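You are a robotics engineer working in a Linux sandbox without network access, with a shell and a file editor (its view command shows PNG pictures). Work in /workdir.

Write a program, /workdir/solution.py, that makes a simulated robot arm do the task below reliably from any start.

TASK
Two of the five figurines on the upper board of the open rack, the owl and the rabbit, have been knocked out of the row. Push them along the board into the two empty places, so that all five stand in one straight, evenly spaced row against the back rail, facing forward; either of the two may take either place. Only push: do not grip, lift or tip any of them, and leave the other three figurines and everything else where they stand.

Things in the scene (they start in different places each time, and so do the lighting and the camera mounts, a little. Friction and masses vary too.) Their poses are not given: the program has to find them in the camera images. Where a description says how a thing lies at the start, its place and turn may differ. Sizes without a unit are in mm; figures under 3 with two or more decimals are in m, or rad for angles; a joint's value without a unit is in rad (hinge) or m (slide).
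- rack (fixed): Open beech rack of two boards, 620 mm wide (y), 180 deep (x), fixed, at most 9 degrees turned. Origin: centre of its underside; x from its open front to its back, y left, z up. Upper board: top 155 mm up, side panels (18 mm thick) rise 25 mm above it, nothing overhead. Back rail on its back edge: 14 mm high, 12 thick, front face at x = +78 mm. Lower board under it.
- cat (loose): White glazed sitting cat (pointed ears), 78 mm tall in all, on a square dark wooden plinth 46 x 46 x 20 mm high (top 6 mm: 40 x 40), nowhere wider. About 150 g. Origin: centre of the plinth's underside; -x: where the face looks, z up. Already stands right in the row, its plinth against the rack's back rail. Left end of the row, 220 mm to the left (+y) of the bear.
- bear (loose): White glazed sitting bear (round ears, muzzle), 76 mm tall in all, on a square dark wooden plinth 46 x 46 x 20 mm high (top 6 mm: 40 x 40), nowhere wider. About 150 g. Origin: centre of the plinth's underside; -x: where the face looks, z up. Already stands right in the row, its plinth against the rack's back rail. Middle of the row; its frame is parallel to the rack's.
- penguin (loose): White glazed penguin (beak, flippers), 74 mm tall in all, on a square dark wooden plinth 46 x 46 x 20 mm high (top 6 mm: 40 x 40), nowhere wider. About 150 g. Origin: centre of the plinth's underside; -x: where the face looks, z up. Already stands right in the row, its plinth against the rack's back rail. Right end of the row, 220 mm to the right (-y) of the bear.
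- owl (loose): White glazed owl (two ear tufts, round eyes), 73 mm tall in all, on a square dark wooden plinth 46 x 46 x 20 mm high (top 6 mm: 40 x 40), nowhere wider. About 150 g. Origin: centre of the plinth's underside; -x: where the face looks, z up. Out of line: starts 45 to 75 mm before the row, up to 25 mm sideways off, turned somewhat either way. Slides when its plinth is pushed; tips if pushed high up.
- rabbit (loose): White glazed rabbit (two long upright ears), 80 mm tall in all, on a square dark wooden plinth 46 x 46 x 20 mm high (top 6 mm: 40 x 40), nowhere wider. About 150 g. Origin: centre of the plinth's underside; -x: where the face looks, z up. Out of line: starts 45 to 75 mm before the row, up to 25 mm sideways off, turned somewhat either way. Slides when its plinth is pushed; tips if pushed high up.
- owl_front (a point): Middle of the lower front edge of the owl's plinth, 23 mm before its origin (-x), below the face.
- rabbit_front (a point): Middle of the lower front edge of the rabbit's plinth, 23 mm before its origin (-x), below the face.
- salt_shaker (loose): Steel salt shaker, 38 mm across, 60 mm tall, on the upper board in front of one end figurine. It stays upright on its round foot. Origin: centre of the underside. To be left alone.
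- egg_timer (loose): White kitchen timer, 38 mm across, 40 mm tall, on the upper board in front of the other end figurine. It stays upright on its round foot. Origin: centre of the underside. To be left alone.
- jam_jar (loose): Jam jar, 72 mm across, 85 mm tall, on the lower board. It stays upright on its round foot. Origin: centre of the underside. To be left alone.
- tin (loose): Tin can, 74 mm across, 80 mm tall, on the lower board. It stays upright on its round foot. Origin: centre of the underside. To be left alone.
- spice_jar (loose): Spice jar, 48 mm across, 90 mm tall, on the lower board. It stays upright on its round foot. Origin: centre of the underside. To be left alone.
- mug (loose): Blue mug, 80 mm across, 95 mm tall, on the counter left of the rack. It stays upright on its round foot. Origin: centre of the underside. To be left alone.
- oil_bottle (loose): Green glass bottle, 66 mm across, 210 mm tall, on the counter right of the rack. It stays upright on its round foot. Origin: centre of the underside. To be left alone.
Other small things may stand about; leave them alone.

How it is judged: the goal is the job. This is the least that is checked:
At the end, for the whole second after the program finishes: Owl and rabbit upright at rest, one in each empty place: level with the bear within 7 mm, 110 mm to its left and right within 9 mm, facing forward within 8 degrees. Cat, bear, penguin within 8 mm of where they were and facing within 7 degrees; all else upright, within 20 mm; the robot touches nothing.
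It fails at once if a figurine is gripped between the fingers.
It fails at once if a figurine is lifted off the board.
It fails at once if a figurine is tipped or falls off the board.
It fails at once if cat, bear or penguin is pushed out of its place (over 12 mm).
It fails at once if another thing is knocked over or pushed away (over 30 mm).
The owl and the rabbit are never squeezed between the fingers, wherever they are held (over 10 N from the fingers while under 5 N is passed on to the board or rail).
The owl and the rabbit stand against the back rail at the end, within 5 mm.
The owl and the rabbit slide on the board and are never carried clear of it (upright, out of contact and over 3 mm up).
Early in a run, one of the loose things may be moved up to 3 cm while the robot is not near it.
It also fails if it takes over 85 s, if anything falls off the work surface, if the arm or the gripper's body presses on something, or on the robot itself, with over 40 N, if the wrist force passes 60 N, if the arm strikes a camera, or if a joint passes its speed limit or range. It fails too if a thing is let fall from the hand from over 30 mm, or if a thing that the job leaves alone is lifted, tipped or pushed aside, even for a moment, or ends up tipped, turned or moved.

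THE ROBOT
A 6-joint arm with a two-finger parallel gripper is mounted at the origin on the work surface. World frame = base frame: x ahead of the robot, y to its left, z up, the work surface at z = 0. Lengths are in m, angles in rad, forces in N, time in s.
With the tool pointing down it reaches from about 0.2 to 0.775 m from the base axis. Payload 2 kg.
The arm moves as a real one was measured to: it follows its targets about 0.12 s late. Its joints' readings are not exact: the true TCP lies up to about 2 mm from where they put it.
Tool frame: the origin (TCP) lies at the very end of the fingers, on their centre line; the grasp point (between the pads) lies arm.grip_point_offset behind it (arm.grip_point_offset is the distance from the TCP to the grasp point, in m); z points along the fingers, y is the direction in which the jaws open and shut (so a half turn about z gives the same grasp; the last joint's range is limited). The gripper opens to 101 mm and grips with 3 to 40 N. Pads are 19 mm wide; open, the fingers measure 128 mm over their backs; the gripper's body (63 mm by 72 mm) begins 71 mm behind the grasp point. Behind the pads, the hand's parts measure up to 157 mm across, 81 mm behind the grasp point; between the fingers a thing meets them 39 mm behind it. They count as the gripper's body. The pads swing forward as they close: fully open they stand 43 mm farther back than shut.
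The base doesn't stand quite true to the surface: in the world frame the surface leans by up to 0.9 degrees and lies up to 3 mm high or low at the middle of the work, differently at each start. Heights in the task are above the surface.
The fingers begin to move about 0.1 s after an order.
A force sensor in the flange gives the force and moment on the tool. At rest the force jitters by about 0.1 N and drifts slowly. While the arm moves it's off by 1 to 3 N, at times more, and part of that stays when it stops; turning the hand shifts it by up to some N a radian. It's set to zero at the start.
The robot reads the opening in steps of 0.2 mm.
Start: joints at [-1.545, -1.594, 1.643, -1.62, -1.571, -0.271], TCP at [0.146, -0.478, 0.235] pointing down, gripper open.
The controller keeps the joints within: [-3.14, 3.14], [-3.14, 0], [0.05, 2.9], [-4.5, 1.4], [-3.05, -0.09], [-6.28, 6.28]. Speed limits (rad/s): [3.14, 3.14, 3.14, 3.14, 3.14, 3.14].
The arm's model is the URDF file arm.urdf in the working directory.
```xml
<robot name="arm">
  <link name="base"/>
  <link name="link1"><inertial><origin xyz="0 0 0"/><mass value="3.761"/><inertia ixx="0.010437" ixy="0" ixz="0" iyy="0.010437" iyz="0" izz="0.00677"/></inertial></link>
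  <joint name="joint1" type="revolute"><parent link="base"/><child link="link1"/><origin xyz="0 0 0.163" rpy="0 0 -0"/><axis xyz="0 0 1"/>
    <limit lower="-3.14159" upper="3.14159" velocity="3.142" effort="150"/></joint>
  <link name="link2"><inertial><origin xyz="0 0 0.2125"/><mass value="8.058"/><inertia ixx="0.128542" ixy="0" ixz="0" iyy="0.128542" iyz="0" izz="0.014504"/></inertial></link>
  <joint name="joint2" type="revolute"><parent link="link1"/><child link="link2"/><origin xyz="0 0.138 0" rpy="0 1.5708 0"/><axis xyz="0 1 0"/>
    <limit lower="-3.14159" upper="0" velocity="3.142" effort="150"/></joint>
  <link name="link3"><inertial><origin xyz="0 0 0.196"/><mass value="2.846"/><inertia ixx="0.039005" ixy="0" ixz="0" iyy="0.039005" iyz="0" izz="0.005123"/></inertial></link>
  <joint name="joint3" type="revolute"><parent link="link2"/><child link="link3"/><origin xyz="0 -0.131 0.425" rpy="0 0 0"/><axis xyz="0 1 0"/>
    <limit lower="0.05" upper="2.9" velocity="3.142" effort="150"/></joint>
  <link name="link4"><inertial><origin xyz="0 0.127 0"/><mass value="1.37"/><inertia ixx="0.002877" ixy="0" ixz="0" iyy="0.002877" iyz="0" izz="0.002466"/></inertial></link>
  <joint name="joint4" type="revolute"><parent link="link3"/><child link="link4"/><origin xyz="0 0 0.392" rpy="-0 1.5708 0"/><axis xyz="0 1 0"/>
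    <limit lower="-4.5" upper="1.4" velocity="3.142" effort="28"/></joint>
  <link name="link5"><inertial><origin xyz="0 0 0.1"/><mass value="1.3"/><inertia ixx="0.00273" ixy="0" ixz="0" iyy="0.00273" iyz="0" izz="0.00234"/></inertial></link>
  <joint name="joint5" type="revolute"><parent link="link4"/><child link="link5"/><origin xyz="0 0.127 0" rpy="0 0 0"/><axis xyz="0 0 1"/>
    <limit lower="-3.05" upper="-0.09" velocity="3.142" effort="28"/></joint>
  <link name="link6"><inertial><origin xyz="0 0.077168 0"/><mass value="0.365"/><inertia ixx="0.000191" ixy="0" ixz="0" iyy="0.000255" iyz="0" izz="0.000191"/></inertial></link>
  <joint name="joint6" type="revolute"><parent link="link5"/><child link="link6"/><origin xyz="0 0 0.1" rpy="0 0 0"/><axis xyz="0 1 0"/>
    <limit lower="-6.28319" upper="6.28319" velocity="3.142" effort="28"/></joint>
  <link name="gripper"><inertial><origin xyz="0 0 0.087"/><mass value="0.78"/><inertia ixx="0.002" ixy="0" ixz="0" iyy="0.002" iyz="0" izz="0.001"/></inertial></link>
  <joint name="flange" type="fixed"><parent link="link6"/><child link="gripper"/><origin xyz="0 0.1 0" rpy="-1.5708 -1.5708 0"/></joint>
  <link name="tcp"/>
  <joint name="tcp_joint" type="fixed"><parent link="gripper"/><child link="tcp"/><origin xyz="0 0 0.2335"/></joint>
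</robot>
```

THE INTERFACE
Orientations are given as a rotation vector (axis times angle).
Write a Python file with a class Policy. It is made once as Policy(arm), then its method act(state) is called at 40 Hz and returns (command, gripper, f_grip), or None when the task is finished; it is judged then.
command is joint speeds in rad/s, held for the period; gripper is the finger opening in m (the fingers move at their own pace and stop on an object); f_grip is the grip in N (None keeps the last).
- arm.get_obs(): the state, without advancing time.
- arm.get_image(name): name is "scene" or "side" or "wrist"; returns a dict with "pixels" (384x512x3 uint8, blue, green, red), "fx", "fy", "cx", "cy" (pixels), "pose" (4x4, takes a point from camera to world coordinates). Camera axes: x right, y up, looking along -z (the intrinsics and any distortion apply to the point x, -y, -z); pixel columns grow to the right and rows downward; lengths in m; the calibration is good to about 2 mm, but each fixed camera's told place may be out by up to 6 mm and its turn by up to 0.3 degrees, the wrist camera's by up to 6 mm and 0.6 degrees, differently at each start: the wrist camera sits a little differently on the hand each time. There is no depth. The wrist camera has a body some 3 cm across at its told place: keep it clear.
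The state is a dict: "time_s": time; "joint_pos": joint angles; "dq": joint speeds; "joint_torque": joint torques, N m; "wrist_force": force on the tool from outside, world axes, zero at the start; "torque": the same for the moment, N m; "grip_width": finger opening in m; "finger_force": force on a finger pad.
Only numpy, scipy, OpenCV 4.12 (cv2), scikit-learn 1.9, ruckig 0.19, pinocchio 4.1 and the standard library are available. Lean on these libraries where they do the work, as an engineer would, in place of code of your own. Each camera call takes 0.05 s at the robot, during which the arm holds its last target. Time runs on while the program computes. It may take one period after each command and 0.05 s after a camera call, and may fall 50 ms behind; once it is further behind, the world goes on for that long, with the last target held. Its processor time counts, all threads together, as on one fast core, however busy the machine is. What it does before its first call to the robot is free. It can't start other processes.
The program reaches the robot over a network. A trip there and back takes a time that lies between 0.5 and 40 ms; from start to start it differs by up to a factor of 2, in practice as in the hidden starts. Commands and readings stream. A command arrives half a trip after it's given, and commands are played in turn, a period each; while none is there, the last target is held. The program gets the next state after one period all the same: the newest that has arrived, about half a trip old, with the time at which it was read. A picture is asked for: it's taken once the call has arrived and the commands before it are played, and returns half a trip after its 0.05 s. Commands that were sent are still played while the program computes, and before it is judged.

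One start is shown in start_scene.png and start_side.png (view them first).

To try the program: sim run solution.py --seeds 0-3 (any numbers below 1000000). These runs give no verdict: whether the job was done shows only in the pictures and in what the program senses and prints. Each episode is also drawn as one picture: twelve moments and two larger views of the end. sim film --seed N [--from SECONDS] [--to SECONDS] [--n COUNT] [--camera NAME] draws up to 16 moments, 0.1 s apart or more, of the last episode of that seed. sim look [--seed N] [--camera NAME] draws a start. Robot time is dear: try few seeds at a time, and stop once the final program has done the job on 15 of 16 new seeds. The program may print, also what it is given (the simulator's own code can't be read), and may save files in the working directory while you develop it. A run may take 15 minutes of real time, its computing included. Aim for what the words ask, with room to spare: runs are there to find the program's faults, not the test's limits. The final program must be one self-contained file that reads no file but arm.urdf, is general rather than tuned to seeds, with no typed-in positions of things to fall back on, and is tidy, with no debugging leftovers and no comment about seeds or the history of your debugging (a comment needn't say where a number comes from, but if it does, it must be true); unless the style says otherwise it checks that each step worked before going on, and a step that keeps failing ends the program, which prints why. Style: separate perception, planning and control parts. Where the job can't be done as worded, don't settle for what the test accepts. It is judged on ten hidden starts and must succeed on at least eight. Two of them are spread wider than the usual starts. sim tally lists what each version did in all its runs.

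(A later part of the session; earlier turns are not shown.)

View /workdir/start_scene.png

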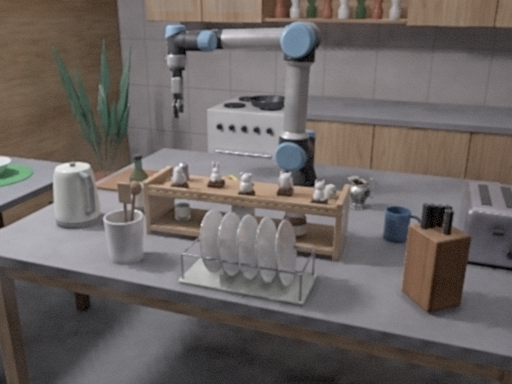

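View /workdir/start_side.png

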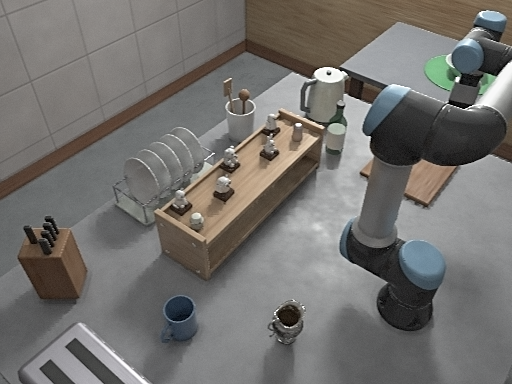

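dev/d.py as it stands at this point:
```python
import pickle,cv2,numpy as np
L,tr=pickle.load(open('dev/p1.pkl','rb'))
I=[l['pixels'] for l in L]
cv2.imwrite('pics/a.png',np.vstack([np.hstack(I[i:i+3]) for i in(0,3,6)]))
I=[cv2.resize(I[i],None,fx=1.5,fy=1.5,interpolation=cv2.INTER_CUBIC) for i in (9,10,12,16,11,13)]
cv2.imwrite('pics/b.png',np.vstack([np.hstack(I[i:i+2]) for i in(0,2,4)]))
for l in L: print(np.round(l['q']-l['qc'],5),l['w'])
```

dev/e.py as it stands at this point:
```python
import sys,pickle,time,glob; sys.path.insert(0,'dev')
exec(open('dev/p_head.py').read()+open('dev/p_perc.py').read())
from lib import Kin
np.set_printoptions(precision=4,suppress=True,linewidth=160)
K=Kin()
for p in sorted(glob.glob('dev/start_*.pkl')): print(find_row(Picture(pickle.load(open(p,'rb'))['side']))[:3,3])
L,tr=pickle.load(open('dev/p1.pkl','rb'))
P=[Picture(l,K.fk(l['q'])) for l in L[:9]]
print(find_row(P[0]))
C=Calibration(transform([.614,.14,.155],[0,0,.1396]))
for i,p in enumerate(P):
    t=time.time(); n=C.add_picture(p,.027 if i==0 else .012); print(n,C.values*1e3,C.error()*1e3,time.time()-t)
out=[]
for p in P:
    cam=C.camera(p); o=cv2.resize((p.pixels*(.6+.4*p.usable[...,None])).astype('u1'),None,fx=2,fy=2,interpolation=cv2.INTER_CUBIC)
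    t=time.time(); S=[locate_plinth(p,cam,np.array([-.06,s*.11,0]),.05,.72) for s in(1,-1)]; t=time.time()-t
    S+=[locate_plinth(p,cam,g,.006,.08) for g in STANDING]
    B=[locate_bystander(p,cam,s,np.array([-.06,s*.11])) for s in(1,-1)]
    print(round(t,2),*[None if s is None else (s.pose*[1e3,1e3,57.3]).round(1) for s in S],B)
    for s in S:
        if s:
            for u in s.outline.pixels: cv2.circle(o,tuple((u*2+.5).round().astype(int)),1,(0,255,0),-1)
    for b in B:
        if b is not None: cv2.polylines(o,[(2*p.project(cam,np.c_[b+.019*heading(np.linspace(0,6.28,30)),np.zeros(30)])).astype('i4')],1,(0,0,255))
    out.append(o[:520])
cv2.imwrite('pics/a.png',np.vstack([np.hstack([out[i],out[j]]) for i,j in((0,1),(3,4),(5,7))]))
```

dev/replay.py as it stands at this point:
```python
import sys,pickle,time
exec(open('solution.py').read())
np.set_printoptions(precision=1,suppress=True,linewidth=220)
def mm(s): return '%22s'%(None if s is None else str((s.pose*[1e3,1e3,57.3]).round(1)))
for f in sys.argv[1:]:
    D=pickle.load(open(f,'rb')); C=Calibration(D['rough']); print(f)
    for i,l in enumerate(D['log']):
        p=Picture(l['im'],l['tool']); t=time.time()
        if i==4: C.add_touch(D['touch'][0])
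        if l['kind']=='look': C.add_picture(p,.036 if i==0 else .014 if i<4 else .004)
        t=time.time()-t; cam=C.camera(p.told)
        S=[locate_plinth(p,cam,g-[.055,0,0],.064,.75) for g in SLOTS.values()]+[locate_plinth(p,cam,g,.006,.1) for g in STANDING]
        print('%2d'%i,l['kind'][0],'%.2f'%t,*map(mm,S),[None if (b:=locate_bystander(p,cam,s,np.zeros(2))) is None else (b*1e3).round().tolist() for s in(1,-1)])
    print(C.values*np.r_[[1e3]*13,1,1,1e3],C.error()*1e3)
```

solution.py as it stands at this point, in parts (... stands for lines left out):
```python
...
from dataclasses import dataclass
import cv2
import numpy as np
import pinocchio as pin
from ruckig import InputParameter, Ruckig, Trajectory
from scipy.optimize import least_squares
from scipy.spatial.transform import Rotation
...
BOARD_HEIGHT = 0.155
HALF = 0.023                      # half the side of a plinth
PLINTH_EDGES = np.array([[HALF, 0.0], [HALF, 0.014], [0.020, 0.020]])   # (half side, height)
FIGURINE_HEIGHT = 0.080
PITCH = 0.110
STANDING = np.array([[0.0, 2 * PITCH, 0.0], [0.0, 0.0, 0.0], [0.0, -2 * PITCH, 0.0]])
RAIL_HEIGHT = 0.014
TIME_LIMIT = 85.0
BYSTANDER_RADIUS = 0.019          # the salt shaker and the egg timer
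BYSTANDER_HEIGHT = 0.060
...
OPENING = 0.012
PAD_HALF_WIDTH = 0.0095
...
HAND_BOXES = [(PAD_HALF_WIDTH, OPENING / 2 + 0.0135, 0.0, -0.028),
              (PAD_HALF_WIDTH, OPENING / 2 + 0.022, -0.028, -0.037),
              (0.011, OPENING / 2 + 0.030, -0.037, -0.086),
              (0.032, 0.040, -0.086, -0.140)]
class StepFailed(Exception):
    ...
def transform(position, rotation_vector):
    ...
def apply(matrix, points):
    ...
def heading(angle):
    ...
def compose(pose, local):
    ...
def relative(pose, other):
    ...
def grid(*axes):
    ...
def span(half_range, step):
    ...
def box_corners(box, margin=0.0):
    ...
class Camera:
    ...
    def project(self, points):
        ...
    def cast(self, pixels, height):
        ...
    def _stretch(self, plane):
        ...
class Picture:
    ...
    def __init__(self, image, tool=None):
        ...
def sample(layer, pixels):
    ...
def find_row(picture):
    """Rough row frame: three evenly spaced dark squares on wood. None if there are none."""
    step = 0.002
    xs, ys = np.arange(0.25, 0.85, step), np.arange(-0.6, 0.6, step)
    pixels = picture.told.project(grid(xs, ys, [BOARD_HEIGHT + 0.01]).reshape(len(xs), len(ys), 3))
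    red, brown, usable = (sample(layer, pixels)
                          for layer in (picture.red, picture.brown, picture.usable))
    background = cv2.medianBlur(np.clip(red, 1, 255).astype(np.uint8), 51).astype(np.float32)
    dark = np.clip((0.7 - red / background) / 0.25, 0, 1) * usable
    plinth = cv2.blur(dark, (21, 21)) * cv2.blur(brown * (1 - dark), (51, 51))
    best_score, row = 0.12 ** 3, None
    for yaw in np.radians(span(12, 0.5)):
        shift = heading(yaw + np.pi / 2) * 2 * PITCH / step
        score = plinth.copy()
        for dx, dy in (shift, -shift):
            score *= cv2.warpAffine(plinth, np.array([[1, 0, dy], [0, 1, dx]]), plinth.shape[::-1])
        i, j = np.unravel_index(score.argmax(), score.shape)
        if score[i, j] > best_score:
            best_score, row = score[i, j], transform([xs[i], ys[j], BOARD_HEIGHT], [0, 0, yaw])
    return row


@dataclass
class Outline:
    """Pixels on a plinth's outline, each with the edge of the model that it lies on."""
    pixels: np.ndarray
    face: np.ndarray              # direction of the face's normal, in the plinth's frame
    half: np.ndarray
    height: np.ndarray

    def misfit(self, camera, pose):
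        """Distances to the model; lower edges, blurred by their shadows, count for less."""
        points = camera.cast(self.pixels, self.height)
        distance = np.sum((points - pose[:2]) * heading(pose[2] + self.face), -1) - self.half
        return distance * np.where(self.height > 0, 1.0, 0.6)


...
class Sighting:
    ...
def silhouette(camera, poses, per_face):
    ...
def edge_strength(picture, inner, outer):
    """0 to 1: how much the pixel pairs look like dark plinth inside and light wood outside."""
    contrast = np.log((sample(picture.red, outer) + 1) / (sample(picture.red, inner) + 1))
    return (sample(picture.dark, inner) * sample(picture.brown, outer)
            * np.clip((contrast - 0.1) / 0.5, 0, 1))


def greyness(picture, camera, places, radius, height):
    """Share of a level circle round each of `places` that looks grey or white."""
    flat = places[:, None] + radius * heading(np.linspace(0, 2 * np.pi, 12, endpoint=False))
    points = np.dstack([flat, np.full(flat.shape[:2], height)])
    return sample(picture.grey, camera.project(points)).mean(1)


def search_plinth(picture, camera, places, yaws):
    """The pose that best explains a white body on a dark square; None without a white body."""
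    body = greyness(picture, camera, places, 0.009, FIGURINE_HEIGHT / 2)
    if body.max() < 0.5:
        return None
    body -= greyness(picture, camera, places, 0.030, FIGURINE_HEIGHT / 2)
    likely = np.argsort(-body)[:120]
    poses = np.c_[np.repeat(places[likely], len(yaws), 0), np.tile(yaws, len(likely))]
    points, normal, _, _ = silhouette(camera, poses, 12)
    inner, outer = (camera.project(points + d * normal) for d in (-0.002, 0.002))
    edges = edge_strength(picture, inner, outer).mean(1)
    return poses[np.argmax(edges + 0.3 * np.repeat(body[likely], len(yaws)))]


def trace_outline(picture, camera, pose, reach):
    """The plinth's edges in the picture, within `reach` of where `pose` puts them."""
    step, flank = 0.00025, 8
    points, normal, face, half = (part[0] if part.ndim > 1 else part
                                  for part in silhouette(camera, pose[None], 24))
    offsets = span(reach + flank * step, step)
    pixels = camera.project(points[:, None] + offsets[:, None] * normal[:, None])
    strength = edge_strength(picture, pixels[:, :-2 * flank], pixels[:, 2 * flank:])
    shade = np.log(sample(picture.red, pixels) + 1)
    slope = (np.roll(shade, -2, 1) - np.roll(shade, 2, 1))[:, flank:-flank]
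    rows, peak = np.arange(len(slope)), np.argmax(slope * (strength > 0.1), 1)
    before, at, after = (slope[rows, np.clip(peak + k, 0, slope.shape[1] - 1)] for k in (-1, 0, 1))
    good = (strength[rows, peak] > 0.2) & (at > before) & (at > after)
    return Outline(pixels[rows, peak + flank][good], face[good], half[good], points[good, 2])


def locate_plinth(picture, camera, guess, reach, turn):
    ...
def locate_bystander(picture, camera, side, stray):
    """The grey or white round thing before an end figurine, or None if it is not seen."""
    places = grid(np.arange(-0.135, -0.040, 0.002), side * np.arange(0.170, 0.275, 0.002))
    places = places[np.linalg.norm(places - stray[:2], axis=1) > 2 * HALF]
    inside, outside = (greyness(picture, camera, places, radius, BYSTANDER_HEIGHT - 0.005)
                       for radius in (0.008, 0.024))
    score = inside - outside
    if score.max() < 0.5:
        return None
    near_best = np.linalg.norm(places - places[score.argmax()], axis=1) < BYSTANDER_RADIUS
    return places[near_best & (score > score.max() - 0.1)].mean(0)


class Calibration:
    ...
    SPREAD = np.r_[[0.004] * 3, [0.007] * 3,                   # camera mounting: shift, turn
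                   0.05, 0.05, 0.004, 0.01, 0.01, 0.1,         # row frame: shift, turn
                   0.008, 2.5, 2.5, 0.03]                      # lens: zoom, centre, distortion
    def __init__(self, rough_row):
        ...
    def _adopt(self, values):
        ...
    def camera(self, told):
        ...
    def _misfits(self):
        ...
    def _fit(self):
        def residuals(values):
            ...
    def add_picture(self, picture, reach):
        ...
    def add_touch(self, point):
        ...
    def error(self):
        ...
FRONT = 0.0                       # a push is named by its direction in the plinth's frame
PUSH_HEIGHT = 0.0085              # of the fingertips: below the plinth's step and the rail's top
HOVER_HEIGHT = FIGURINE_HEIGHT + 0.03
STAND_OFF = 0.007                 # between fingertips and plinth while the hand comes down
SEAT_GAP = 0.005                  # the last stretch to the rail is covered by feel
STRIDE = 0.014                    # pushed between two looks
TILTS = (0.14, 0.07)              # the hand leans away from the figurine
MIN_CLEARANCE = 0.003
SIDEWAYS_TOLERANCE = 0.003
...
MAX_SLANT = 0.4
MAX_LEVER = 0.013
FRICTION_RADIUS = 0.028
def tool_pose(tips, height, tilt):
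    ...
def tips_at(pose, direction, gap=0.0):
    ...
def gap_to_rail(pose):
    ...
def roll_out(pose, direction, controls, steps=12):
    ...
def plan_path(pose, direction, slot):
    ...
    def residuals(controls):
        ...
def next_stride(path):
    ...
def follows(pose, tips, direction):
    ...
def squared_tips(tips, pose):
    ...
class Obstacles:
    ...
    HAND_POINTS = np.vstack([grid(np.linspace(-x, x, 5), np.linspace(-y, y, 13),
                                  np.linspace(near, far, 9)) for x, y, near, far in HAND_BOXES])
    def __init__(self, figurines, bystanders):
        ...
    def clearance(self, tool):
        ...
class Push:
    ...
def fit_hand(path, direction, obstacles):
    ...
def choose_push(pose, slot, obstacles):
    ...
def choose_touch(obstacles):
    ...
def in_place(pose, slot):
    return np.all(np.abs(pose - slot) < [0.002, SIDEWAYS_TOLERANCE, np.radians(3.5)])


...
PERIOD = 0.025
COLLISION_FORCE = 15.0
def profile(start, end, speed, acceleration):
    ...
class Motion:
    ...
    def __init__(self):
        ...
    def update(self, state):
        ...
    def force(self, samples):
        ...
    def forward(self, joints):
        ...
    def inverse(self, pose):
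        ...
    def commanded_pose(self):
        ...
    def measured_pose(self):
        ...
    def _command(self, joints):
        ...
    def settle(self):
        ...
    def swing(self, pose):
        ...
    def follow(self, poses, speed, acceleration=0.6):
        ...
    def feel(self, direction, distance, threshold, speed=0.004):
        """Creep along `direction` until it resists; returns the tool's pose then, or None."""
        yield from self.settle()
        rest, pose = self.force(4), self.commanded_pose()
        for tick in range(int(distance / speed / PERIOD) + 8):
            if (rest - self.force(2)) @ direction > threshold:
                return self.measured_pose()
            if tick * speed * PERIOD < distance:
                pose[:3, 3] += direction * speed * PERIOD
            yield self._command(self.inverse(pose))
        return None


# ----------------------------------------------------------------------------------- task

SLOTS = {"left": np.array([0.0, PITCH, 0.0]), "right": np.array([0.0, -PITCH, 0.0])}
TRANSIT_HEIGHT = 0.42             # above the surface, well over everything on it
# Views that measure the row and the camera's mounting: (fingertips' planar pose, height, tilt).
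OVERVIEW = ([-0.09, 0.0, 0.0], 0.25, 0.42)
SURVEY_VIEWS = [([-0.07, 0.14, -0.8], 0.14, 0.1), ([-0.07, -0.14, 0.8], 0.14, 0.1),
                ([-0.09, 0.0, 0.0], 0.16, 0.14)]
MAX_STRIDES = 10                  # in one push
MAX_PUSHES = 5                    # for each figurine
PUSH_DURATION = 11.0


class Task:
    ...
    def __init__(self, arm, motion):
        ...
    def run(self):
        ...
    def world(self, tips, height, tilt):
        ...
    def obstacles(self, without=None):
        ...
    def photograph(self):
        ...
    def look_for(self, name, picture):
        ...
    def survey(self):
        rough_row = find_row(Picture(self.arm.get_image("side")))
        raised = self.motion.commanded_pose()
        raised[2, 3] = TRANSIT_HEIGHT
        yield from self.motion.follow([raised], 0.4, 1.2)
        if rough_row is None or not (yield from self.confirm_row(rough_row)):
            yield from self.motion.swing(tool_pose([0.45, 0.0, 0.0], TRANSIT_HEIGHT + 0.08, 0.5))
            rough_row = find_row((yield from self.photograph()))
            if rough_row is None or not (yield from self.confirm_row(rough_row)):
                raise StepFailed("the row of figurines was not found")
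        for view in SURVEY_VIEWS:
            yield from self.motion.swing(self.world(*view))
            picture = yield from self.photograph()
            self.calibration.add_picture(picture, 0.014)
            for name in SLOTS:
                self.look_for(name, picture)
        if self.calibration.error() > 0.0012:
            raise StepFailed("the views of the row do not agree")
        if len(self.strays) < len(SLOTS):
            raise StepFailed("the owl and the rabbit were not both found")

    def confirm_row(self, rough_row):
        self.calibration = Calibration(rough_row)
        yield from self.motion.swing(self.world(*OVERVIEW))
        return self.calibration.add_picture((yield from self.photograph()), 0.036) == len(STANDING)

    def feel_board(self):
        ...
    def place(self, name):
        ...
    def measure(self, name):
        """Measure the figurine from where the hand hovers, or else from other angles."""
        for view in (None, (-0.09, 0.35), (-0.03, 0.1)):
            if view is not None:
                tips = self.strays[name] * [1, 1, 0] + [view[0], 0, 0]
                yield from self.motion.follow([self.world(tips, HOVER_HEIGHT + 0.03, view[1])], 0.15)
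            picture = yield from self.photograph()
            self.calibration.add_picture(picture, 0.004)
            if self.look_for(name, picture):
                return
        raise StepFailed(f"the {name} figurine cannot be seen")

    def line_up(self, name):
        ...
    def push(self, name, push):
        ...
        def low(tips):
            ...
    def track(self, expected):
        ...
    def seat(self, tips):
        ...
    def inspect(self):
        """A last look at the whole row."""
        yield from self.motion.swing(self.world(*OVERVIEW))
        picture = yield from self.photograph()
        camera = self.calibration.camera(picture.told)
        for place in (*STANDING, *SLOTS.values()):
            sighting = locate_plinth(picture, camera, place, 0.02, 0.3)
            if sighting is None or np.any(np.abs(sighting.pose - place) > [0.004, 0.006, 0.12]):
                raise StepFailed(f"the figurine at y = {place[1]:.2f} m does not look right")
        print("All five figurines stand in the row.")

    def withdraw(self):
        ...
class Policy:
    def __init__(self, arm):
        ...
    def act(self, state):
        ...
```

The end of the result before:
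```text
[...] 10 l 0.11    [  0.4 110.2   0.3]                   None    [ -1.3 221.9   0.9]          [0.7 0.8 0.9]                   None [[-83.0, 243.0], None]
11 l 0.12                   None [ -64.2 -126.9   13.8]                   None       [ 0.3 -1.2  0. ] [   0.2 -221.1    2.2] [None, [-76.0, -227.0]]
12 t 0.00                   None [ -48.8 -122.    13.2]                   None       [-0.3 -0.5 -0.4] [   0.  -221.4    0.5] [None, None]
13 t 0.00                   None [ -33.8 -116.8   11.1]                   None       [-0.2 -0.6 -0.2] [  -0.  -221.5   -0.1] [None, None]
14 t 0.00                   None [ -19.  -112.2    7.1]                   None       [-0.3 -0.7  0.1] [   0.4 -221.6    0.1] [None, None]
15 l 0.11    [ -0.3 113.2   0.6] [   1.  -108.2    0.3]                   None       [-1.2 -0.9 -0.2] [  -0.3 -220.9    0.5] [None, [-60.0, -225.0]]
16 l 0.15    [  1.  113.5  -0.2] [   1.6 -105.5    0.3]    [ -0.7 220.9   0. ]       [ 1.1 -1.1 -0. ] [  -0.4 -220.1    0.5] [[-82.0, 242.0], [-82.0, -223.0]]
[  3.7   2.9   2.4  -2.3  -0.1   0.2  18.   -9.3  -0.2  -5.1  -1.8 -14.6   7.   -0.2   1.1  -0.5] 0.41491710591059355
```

```bash
cd /workdir; cat > dev/g.py <<'E'
import sys,pickle
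exec(open('solution.py').read())
out=[]
for f,i,g in [('13592622654',16,(0,-.108,0)),('13592622654',16,(0,.11,0)),('13592622654',9,(0,0,0)),('13592622654',7,(0,0,0)),('13575358011',4,(0,.22,0)),('13575358011',3,(-.056,.107,-.13))]:
    D=pickle.load(open('dev/logs/%s.pkl'%f,'rb')); C=Calibration(D['rough']); C._adopt(np.r_[D['values'],np.zeros(4)])
    l=D['log'][i]; p=Picture(l['im'],l['tool']); cam=C.camera(p.told); g=np.array(g,float)
    u,v=cam.project(np.r_[g[:2],0]).astype(int); u0,v0=min(u-40,432),v-40
    c=lambda a:cv2.resize(a[v0:v0+80,u0:u0+80],None,fx=4,fy=4,interpolation=cv2.INTER_NEAREST)
    o=c(l['im']['pixels']); o2=o.copy(); s=locate_plinth(p,cam,g,.006,.1)
    if s:
      for w,h in zip(s.outline.pixels,s.outline.height): cv2.circle(o2,tuple(((w-[u0,v0])*4+1.5).round().astype(int)),1,(0,255,0) if h else (0,0,255),-1)
    b,gg,r=cv2.split(np.log(cv2.GaussianBlur(l['im']['pixels'].astype('f4'),(0,0),.7)+4))
    out.append(np.vstack([o,o2,cv2.applyColorMap(c(np.clip((r-gg)*700,0,255).astype('u1')),cv2.COLORMAP_JET),cv2.applyColorMap(c(np.clip((r+b-2*gg)*600+128,0,255).astype('u1')),cv2.COLORMAP_JET)]))
cv2.imwrite('pics/a.png',np.hstack(out))
E
python dev/g.py
```

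View /workdir/pics/a.png

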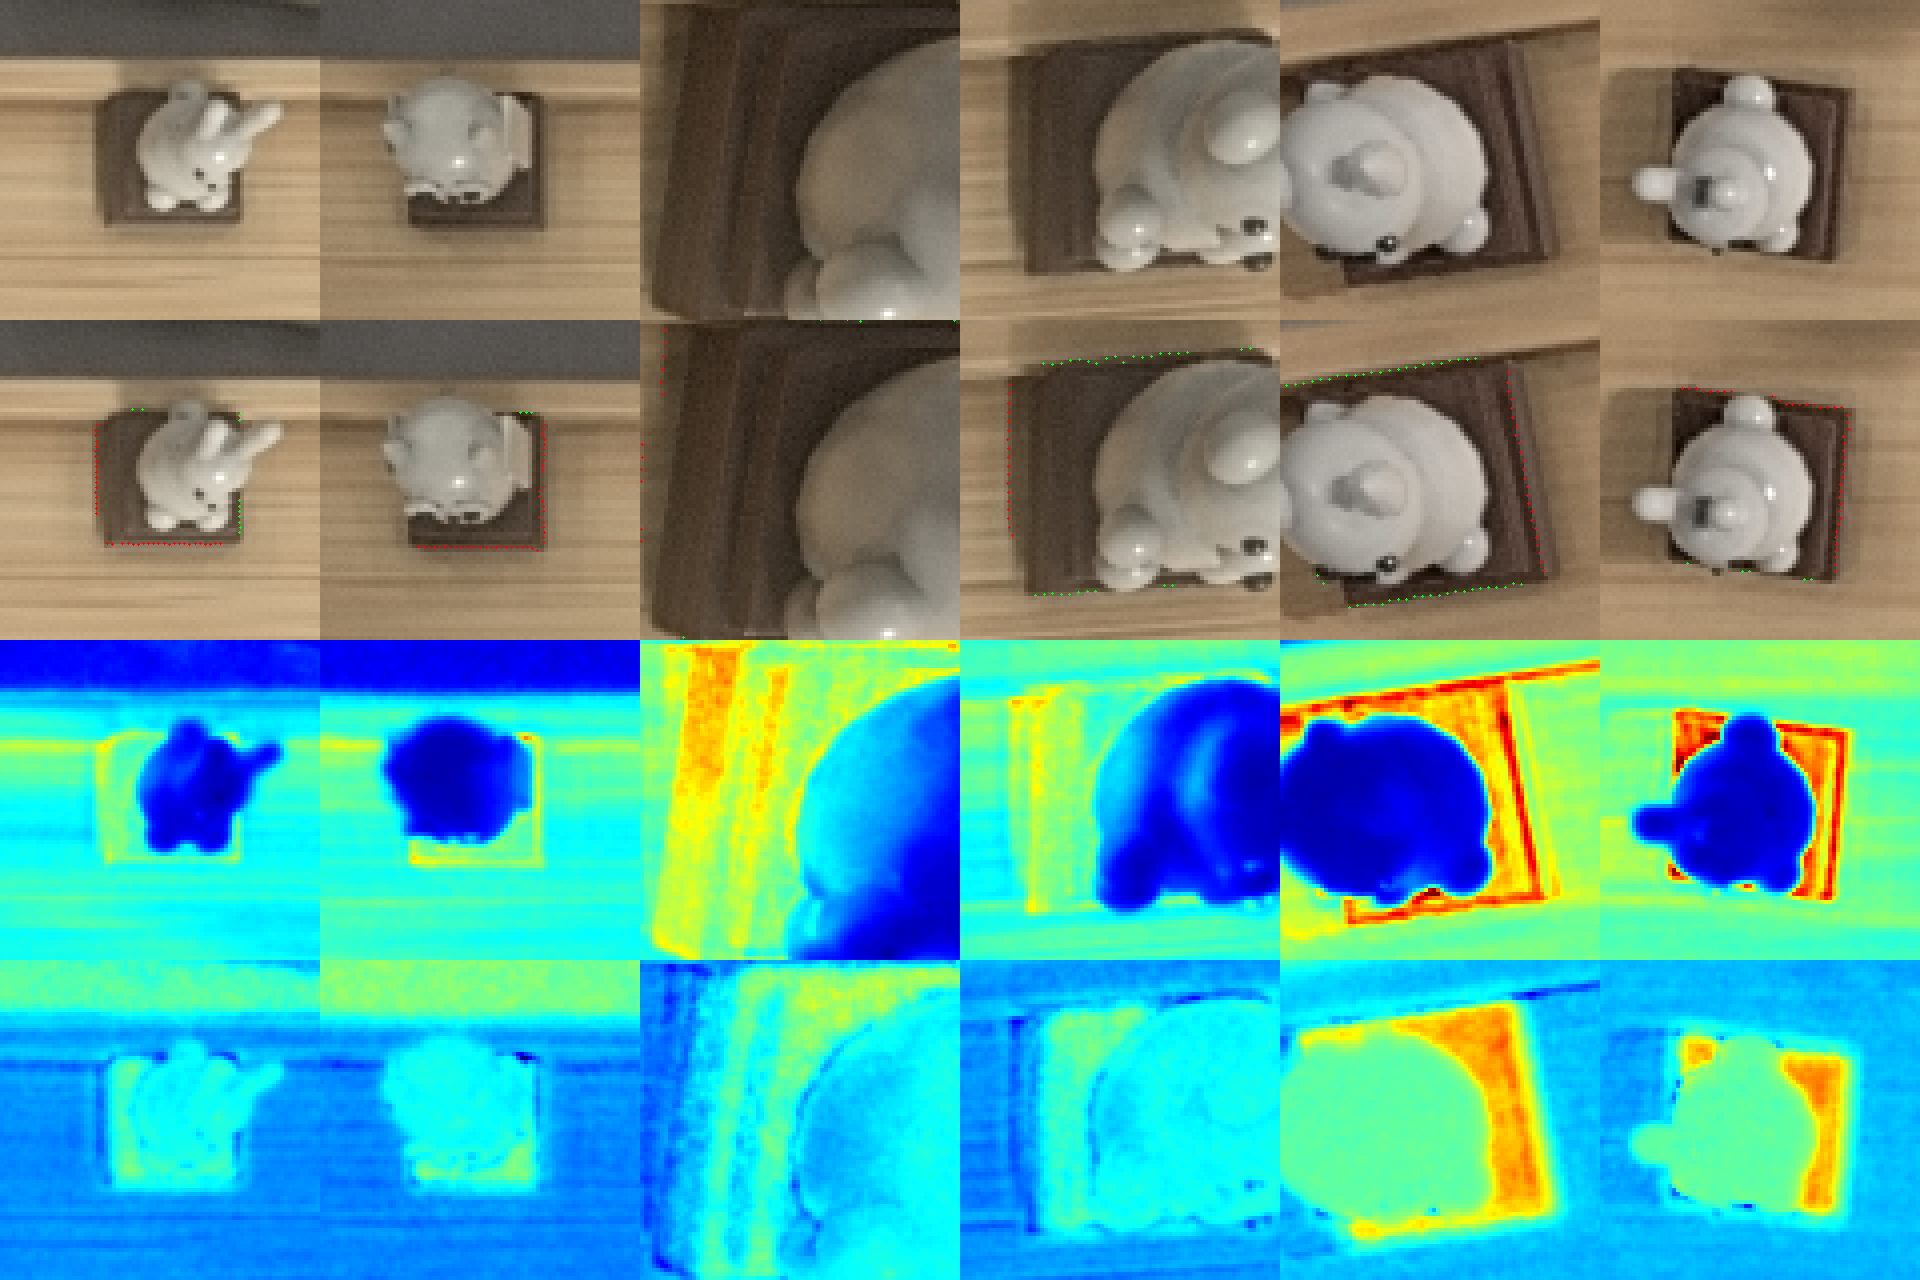

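```bash
cd /workdir; python - <<'E'
p=open('dev/p_perc.py').read()
def rep(s,a,b):
    assert a in s,a
    return s.replace(a,b)
p=rep(p,'''    height: np.ndarray

    def misfit(self, camera, pose):
        """Distances to the model; lower edges, blurred by their shadows, count for less."""
''','''    height: np.ndarray
    weight: np.ndarray

    def misfit(self, camera, pose):
        """Weighted distances to the model's edges."""
''')
p=rep(p,"distance * np.where(self.height > 0, 1.0, 0.6)","distance * self.weight")
p=rep(p,"    return Outline(pixels[rows, peak + flank][good], face[good], half[good], points[good, 2])",
'''    # A side face mirrors the board: the more of it shows, the vaguer is its lower edge.
    to_eye = camera.pose[:3, 3] - points
    obliquity = np.maximum(np.sum(to_eye * normal, 1) / to_eye[:, 2], 0)
    weight = np.clip(1 - 4 * obliquity, 0.3, 1)
    return Outline(*(part[good] for part in
                     (pixels[rows, peak + flank], face, half, points[:, 2], weight)))''')
p=rep(p,'''def greyness(picture, camera, places, radius, height):
    """Share of a level circle round each of `places` that looks grey or white."""''','''def ring_mean(layer, camera, places, radius, height):
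    """The mean of `layer` along a level circle round each of `places`."""''')
p=rep(p,"sample(picture.grey, camera.project(points))","sample(layer, camera.project(points))")
p=rep(p,'''    inside, outside = (greyness(picture, camera, places, radius, BYSTANDER_HEIGHT - 0.005)
                       for radius in (0.008, 0.024))
    score = inside - outside
    if score.max() < 0.5:''','''    top = BYSTANDER_HEIGHT - 0.005
    score = (ring_mean(picture.grey, camera, places, 0.008, top)
             * ring_mean(picture.brown, camera, places, 0.024, top))
    if score.max() < 0.65:''')
p=p.replace("greyness(picture,","ring_mean(picture.grey,")
open('dev/p_perc.py','w').write(p)
r=open('dev/p_rest.py').read()
r=rep(r,'''            picture = yield from self.photograph()
            self.calibration.add_picture(picture, 0.004)
            if self.look_for(name, picture):''','''            if self.look_for(name, (yield from self.photograph())):''')
r=rep(r,'''        return self.calibration.add_picture((yield from self.photograph()), 0.036) == len(STANDING)
''','''        picture = yield from self.photograph()
        if self.calibration.add_picture(picture, 0.036) < len(STANDING):
            return False
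        for name in SLOTS:
            self.look_for(name, picture)
        return True
''')
r=rep(r,"[0.002, SIDEWAYS","[0.0025, SIDEWAYS")
r=rep(r,"[0.004, 0.006, 0.12]","[0.005, 0.007, 0.12]")
r=rep(r,"([-0.09, 0.0, 0.0], 0.16, 0.14)","([-0.065, 0.0, 0.0], 0.14, 0.14)")
r=rep(r,"[([-0.07, 0.14, -0.8], 0.14, 0.1), ([-0.07, -0.14, 0.8], 0.14, 0.1),","[([-0.06, 0.24, -0.7], 0.14, 0.14), ([-0.04, -0.26, 0.7], 0.14, 0.14),")
open('dev/p_rest.py','w').write(r)
E
sed -i "s/if l\['kind'\]=='look': C.add/if i<4: C.add/" dev/replay.py
cat dev/p_head.py dev/p_perc.py dev/p_rest.py > solution.py; python dev/replay.py dev/logs/*.pkl
cat > dev/plansim.py <<'E'
exec(open('solution.py').read())
import collections,time
np.set_printoptions(precision=1,suppress=True)
rng=np.random.default_rng(0)
for name,(x0,x1,dy,dth) in dict(usual=(.045,.075,.025,28),wide=(.03,.1,.045,38)).items():
    cnt=collections.Counter(); mt=0
    for k in range(300):
        e=lambda:rng.uniform(-1,1) if k%2 else rng.choice([-1,1])*rng.uniform(.7,1)
        slot=SLOTS['left']; p0=pose=np.array([-(x0+x1)/2+e()*(x1-x0)/2,.11+e()*dy,np.radians(dth)*e()])
        O=Obstacles([*STANDING,np.array([-.06,-.085,0])],[np.array([rng.uniform(-.09,-.06),rng.uniform(.215,.245)])]); seq=''
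        for n in range(5):
            if in_place(pose,slot): break
            t=time.time(); P=choose_push(pose,slot,O); mt=max(mt,time.time()-t)
            if P is None: seq+='X'; break
            seq+='F' if P.direction==0 else 'S' if P.tilt>.1 else 's'
            for _ in range(10):
                path,last=next_stride(plan_path(pose,P.direction,slot)); pose=path[-1]
                if O.clearance(tool_pose(tips_at(pose,P.direction),PUSH_HEIGHT,P.tilt))<.002: seq+='!'
                if min(np.abs(relative(s,compose(pose,[a,b,0]))[:2]).max() for s in STANDING for a,b in grid(span(HALF,HALF/3),span(HALF,HALF/3)))<HALF+.003: seq+='#'
                if last: break
            if P.direction==0: pose=np.array([0,pose[1],0])
        if not in_place(pose,slot): seq+='?'
        cnt[seq]+=1
        if set(seq)&set('X!#?') and cnt[seq]<4: print(seq,p0*[1e3,1e3,57.3],pose*[1e3,1e3,57.3])
    print(name,cnt,mt)
E
python dev/plansim.py
```

```text
dev/logs/13575358011.pkl
 0 l 0.07    [-56.4 106.5  -3.4] [ -54.8 -115.5   21.7]    [ -0.1 220.8  -0.1]       [-1.3 -0.2  0.2] [  -0.  -220.6    1.9] [[-74.0, 224.0], [-80.0, -239.0]]
 1 l 0.03    [-56.3 105.7  -7.3]                   None    [ -0.  220.4  -0.2]                   None                   None [None, None]
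 2 l 0.05                   None [ -55.6 -118.5   24.7]                   None                   None [   0.  -221.1    0.5] [None, None]
 3 l 0.08    [-56.1 108.5  -7.5] [ -53.5 -115.    22.7]    [ -0.  220.7  -0.3]       [-0.2 -0.3 -0.2]                   None [[-68.0, 217.0], None]
 4 l 0.03    [-56.8 106.2  -7.5]                   None    [ -0.8 224.6  -0.2]       [-0.2 -0.2 -0.1]                   None [[-67.0, 226.0], None]
 5 t 0.00    [-38.2 105.9  -1.6]                   None    [ -0.6 226.7  -0.5]                   None                   None [[-58.0, 219.0], None]
 6 t 0.00    [-24.4 107.6   0.9]                   None    [ -0.7 226.6   0.5]       [-0.   0.2 -0.1]                   None [[-55.0, 222.0], None]
 7 t 0.00    [ -8.8 109.3   0.7]                   None    [ -1.5 221.    1.2]       [-0.8  0.4 -0.1]                   None [[-54.0, 222.0], None]
[ -2.4   5.6  -1.2  -2.1   1.8   0.7   4.8 -10.3   0.1   3.2  -7.5  -1.6   0.2   1.   -0.8 -12. ] 0.2526596322208058
dev/logs/13592622654.pkl
 0 l 0.07    [-50.8  98.2 -19.7] [ -62.8 -128.    10.2]    [  0.  219.1   0.4]       [ 2.1 -0.9  6.6] [  -0.2 -221.6    0.8] [[-83.0, 240.0], [-82.0, -225.0]]
 1 l 0.04    [-52.   99.  -18.2]                   None    [  0.1 220.1   0.1]                   None                   None [None, None]
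 2 l 0.05                   None [ -64.6 -125.8   13.2]                   None                   None [   0.6 -220.7    1.3] [None, None]
 3 l 0.10    [-52.7 100.  -18. ] [ -64.7 -127.5   17.4]    [  0.1 220.    0.4]          [0.3 1.6 0.1] [   0.3 -221.     1.6] [[-83.0, 239.0], None]
 4 l 0.02    [-52.2  97.6 -18.3]                   None    [  0.1 219.2   0.7]          [0.5 0.9 0.7]                   None [[-83.0, 243.0], None]
 5 l 0.00    [-51.2  96.5 -18.4]                   None                   None                   None                   None [None, None]
 6 l 0.00    [-47.2 108.8  -4. ]                   None                   None                   None                   None [None, None]
 7 l 0.00    [-48.5 109.7  -4.3]                   None    [ -0.1 218.7  -0.3]          [0.5 1.6 0.5]                   None [[-82.0, 242.0], None]
 8 t 0.00    [-34.3 109.2  -1.4]                   None    [ -0.1 219.7  -1.2]       [ 0.2  0.8 -1.1]                   None [[-81.0, 239.0], None]
 9 t 0.00    [-19.6 109.6   0.6]                   None    [  0.3 219.5  -0.4]       [-0.  -3.1 -1.2]                   None [[-79.0, 239.0], None]
10 l 0.00    [  0.4 110.    0.5]                   None    [ -1.4 221.6   0.5]          [0.8 0.8 0.5]                   None [[-82.0, 242.0], None]
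11 l 0.00                   None [ -64.6 -128.2   13.4]                   None       [ 0.  -2.6  0.1] [   0.2 -221.     3.8] [None, [-75.0, -228.0]]
12 t 0.00                   None [ -49.2 -123.2   13.1]                   None       [-0.9 -2.  -0.3] [  -0.6 -221.2    0.9] [None, None]
13 t 0.00                   None [ -34.2 -117.9   11.1]                   None       [-0.9 -2.   0.4] [  -0.9 -221.3   -0.8] [None, None]
14 t 0.00                   None [ -19.3 -113.3    6.9]                   None       [-1.  -2.1  1.3] [  -0.2 -221.2   -0.7] [None, None]
15 l 0.00    [ -1.2 111.7   0.9] [   0.1 -109.4    0.9]                   None       [-2.1 -3.2 -0.1] [  -0.9 -221.4    0.7] [None, None]
16 l 0.00    [  1.1 111.2  -0.8] [   1.5 -108.     0.5]    [ -0.1 219.   -0.3]       [-1.1 -3.9  0.2] [  -0.5 -221.8    0. ] [[-82.0, 241.0], [-82.0, -224.0]]
[  3.2   1.3  -0.4   0.1  -0.5   5.5  17.2  -7.9  -0.2 -16.6  -2.9 -10.4   1.   -1.5   0.9  -3.2] 0.3558919864390153
usual Counter({'F': 208, 'SF': 87, 'sF': 5}) 0.02812981605529785
X? [-90.4 154.6  30.4] [-90.4 154.6  30.4]
X? [-75.8 145.   31.6] [-75.8 145.   31.6]
FFFFF? [-36.1  65.8 -34. ] [ 0.  64.9  0. ]
X? [-56.1 150.3  32.7] [-56.1 150.3  32.7]
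FFFFF? [-30.5  67.9 -29.2] [ 0.  68.9  0. ]
FFFFF? [-39.1 143.3  29.1] [  0.  143.4   0. ]
wide Counter({'F': 167, 'SF': 73, 'X?': 19, 'sF': 16, 'FFFFF?': 15, 'FS': 9, 'FFFs': 1}) 0.026385784149169922
```

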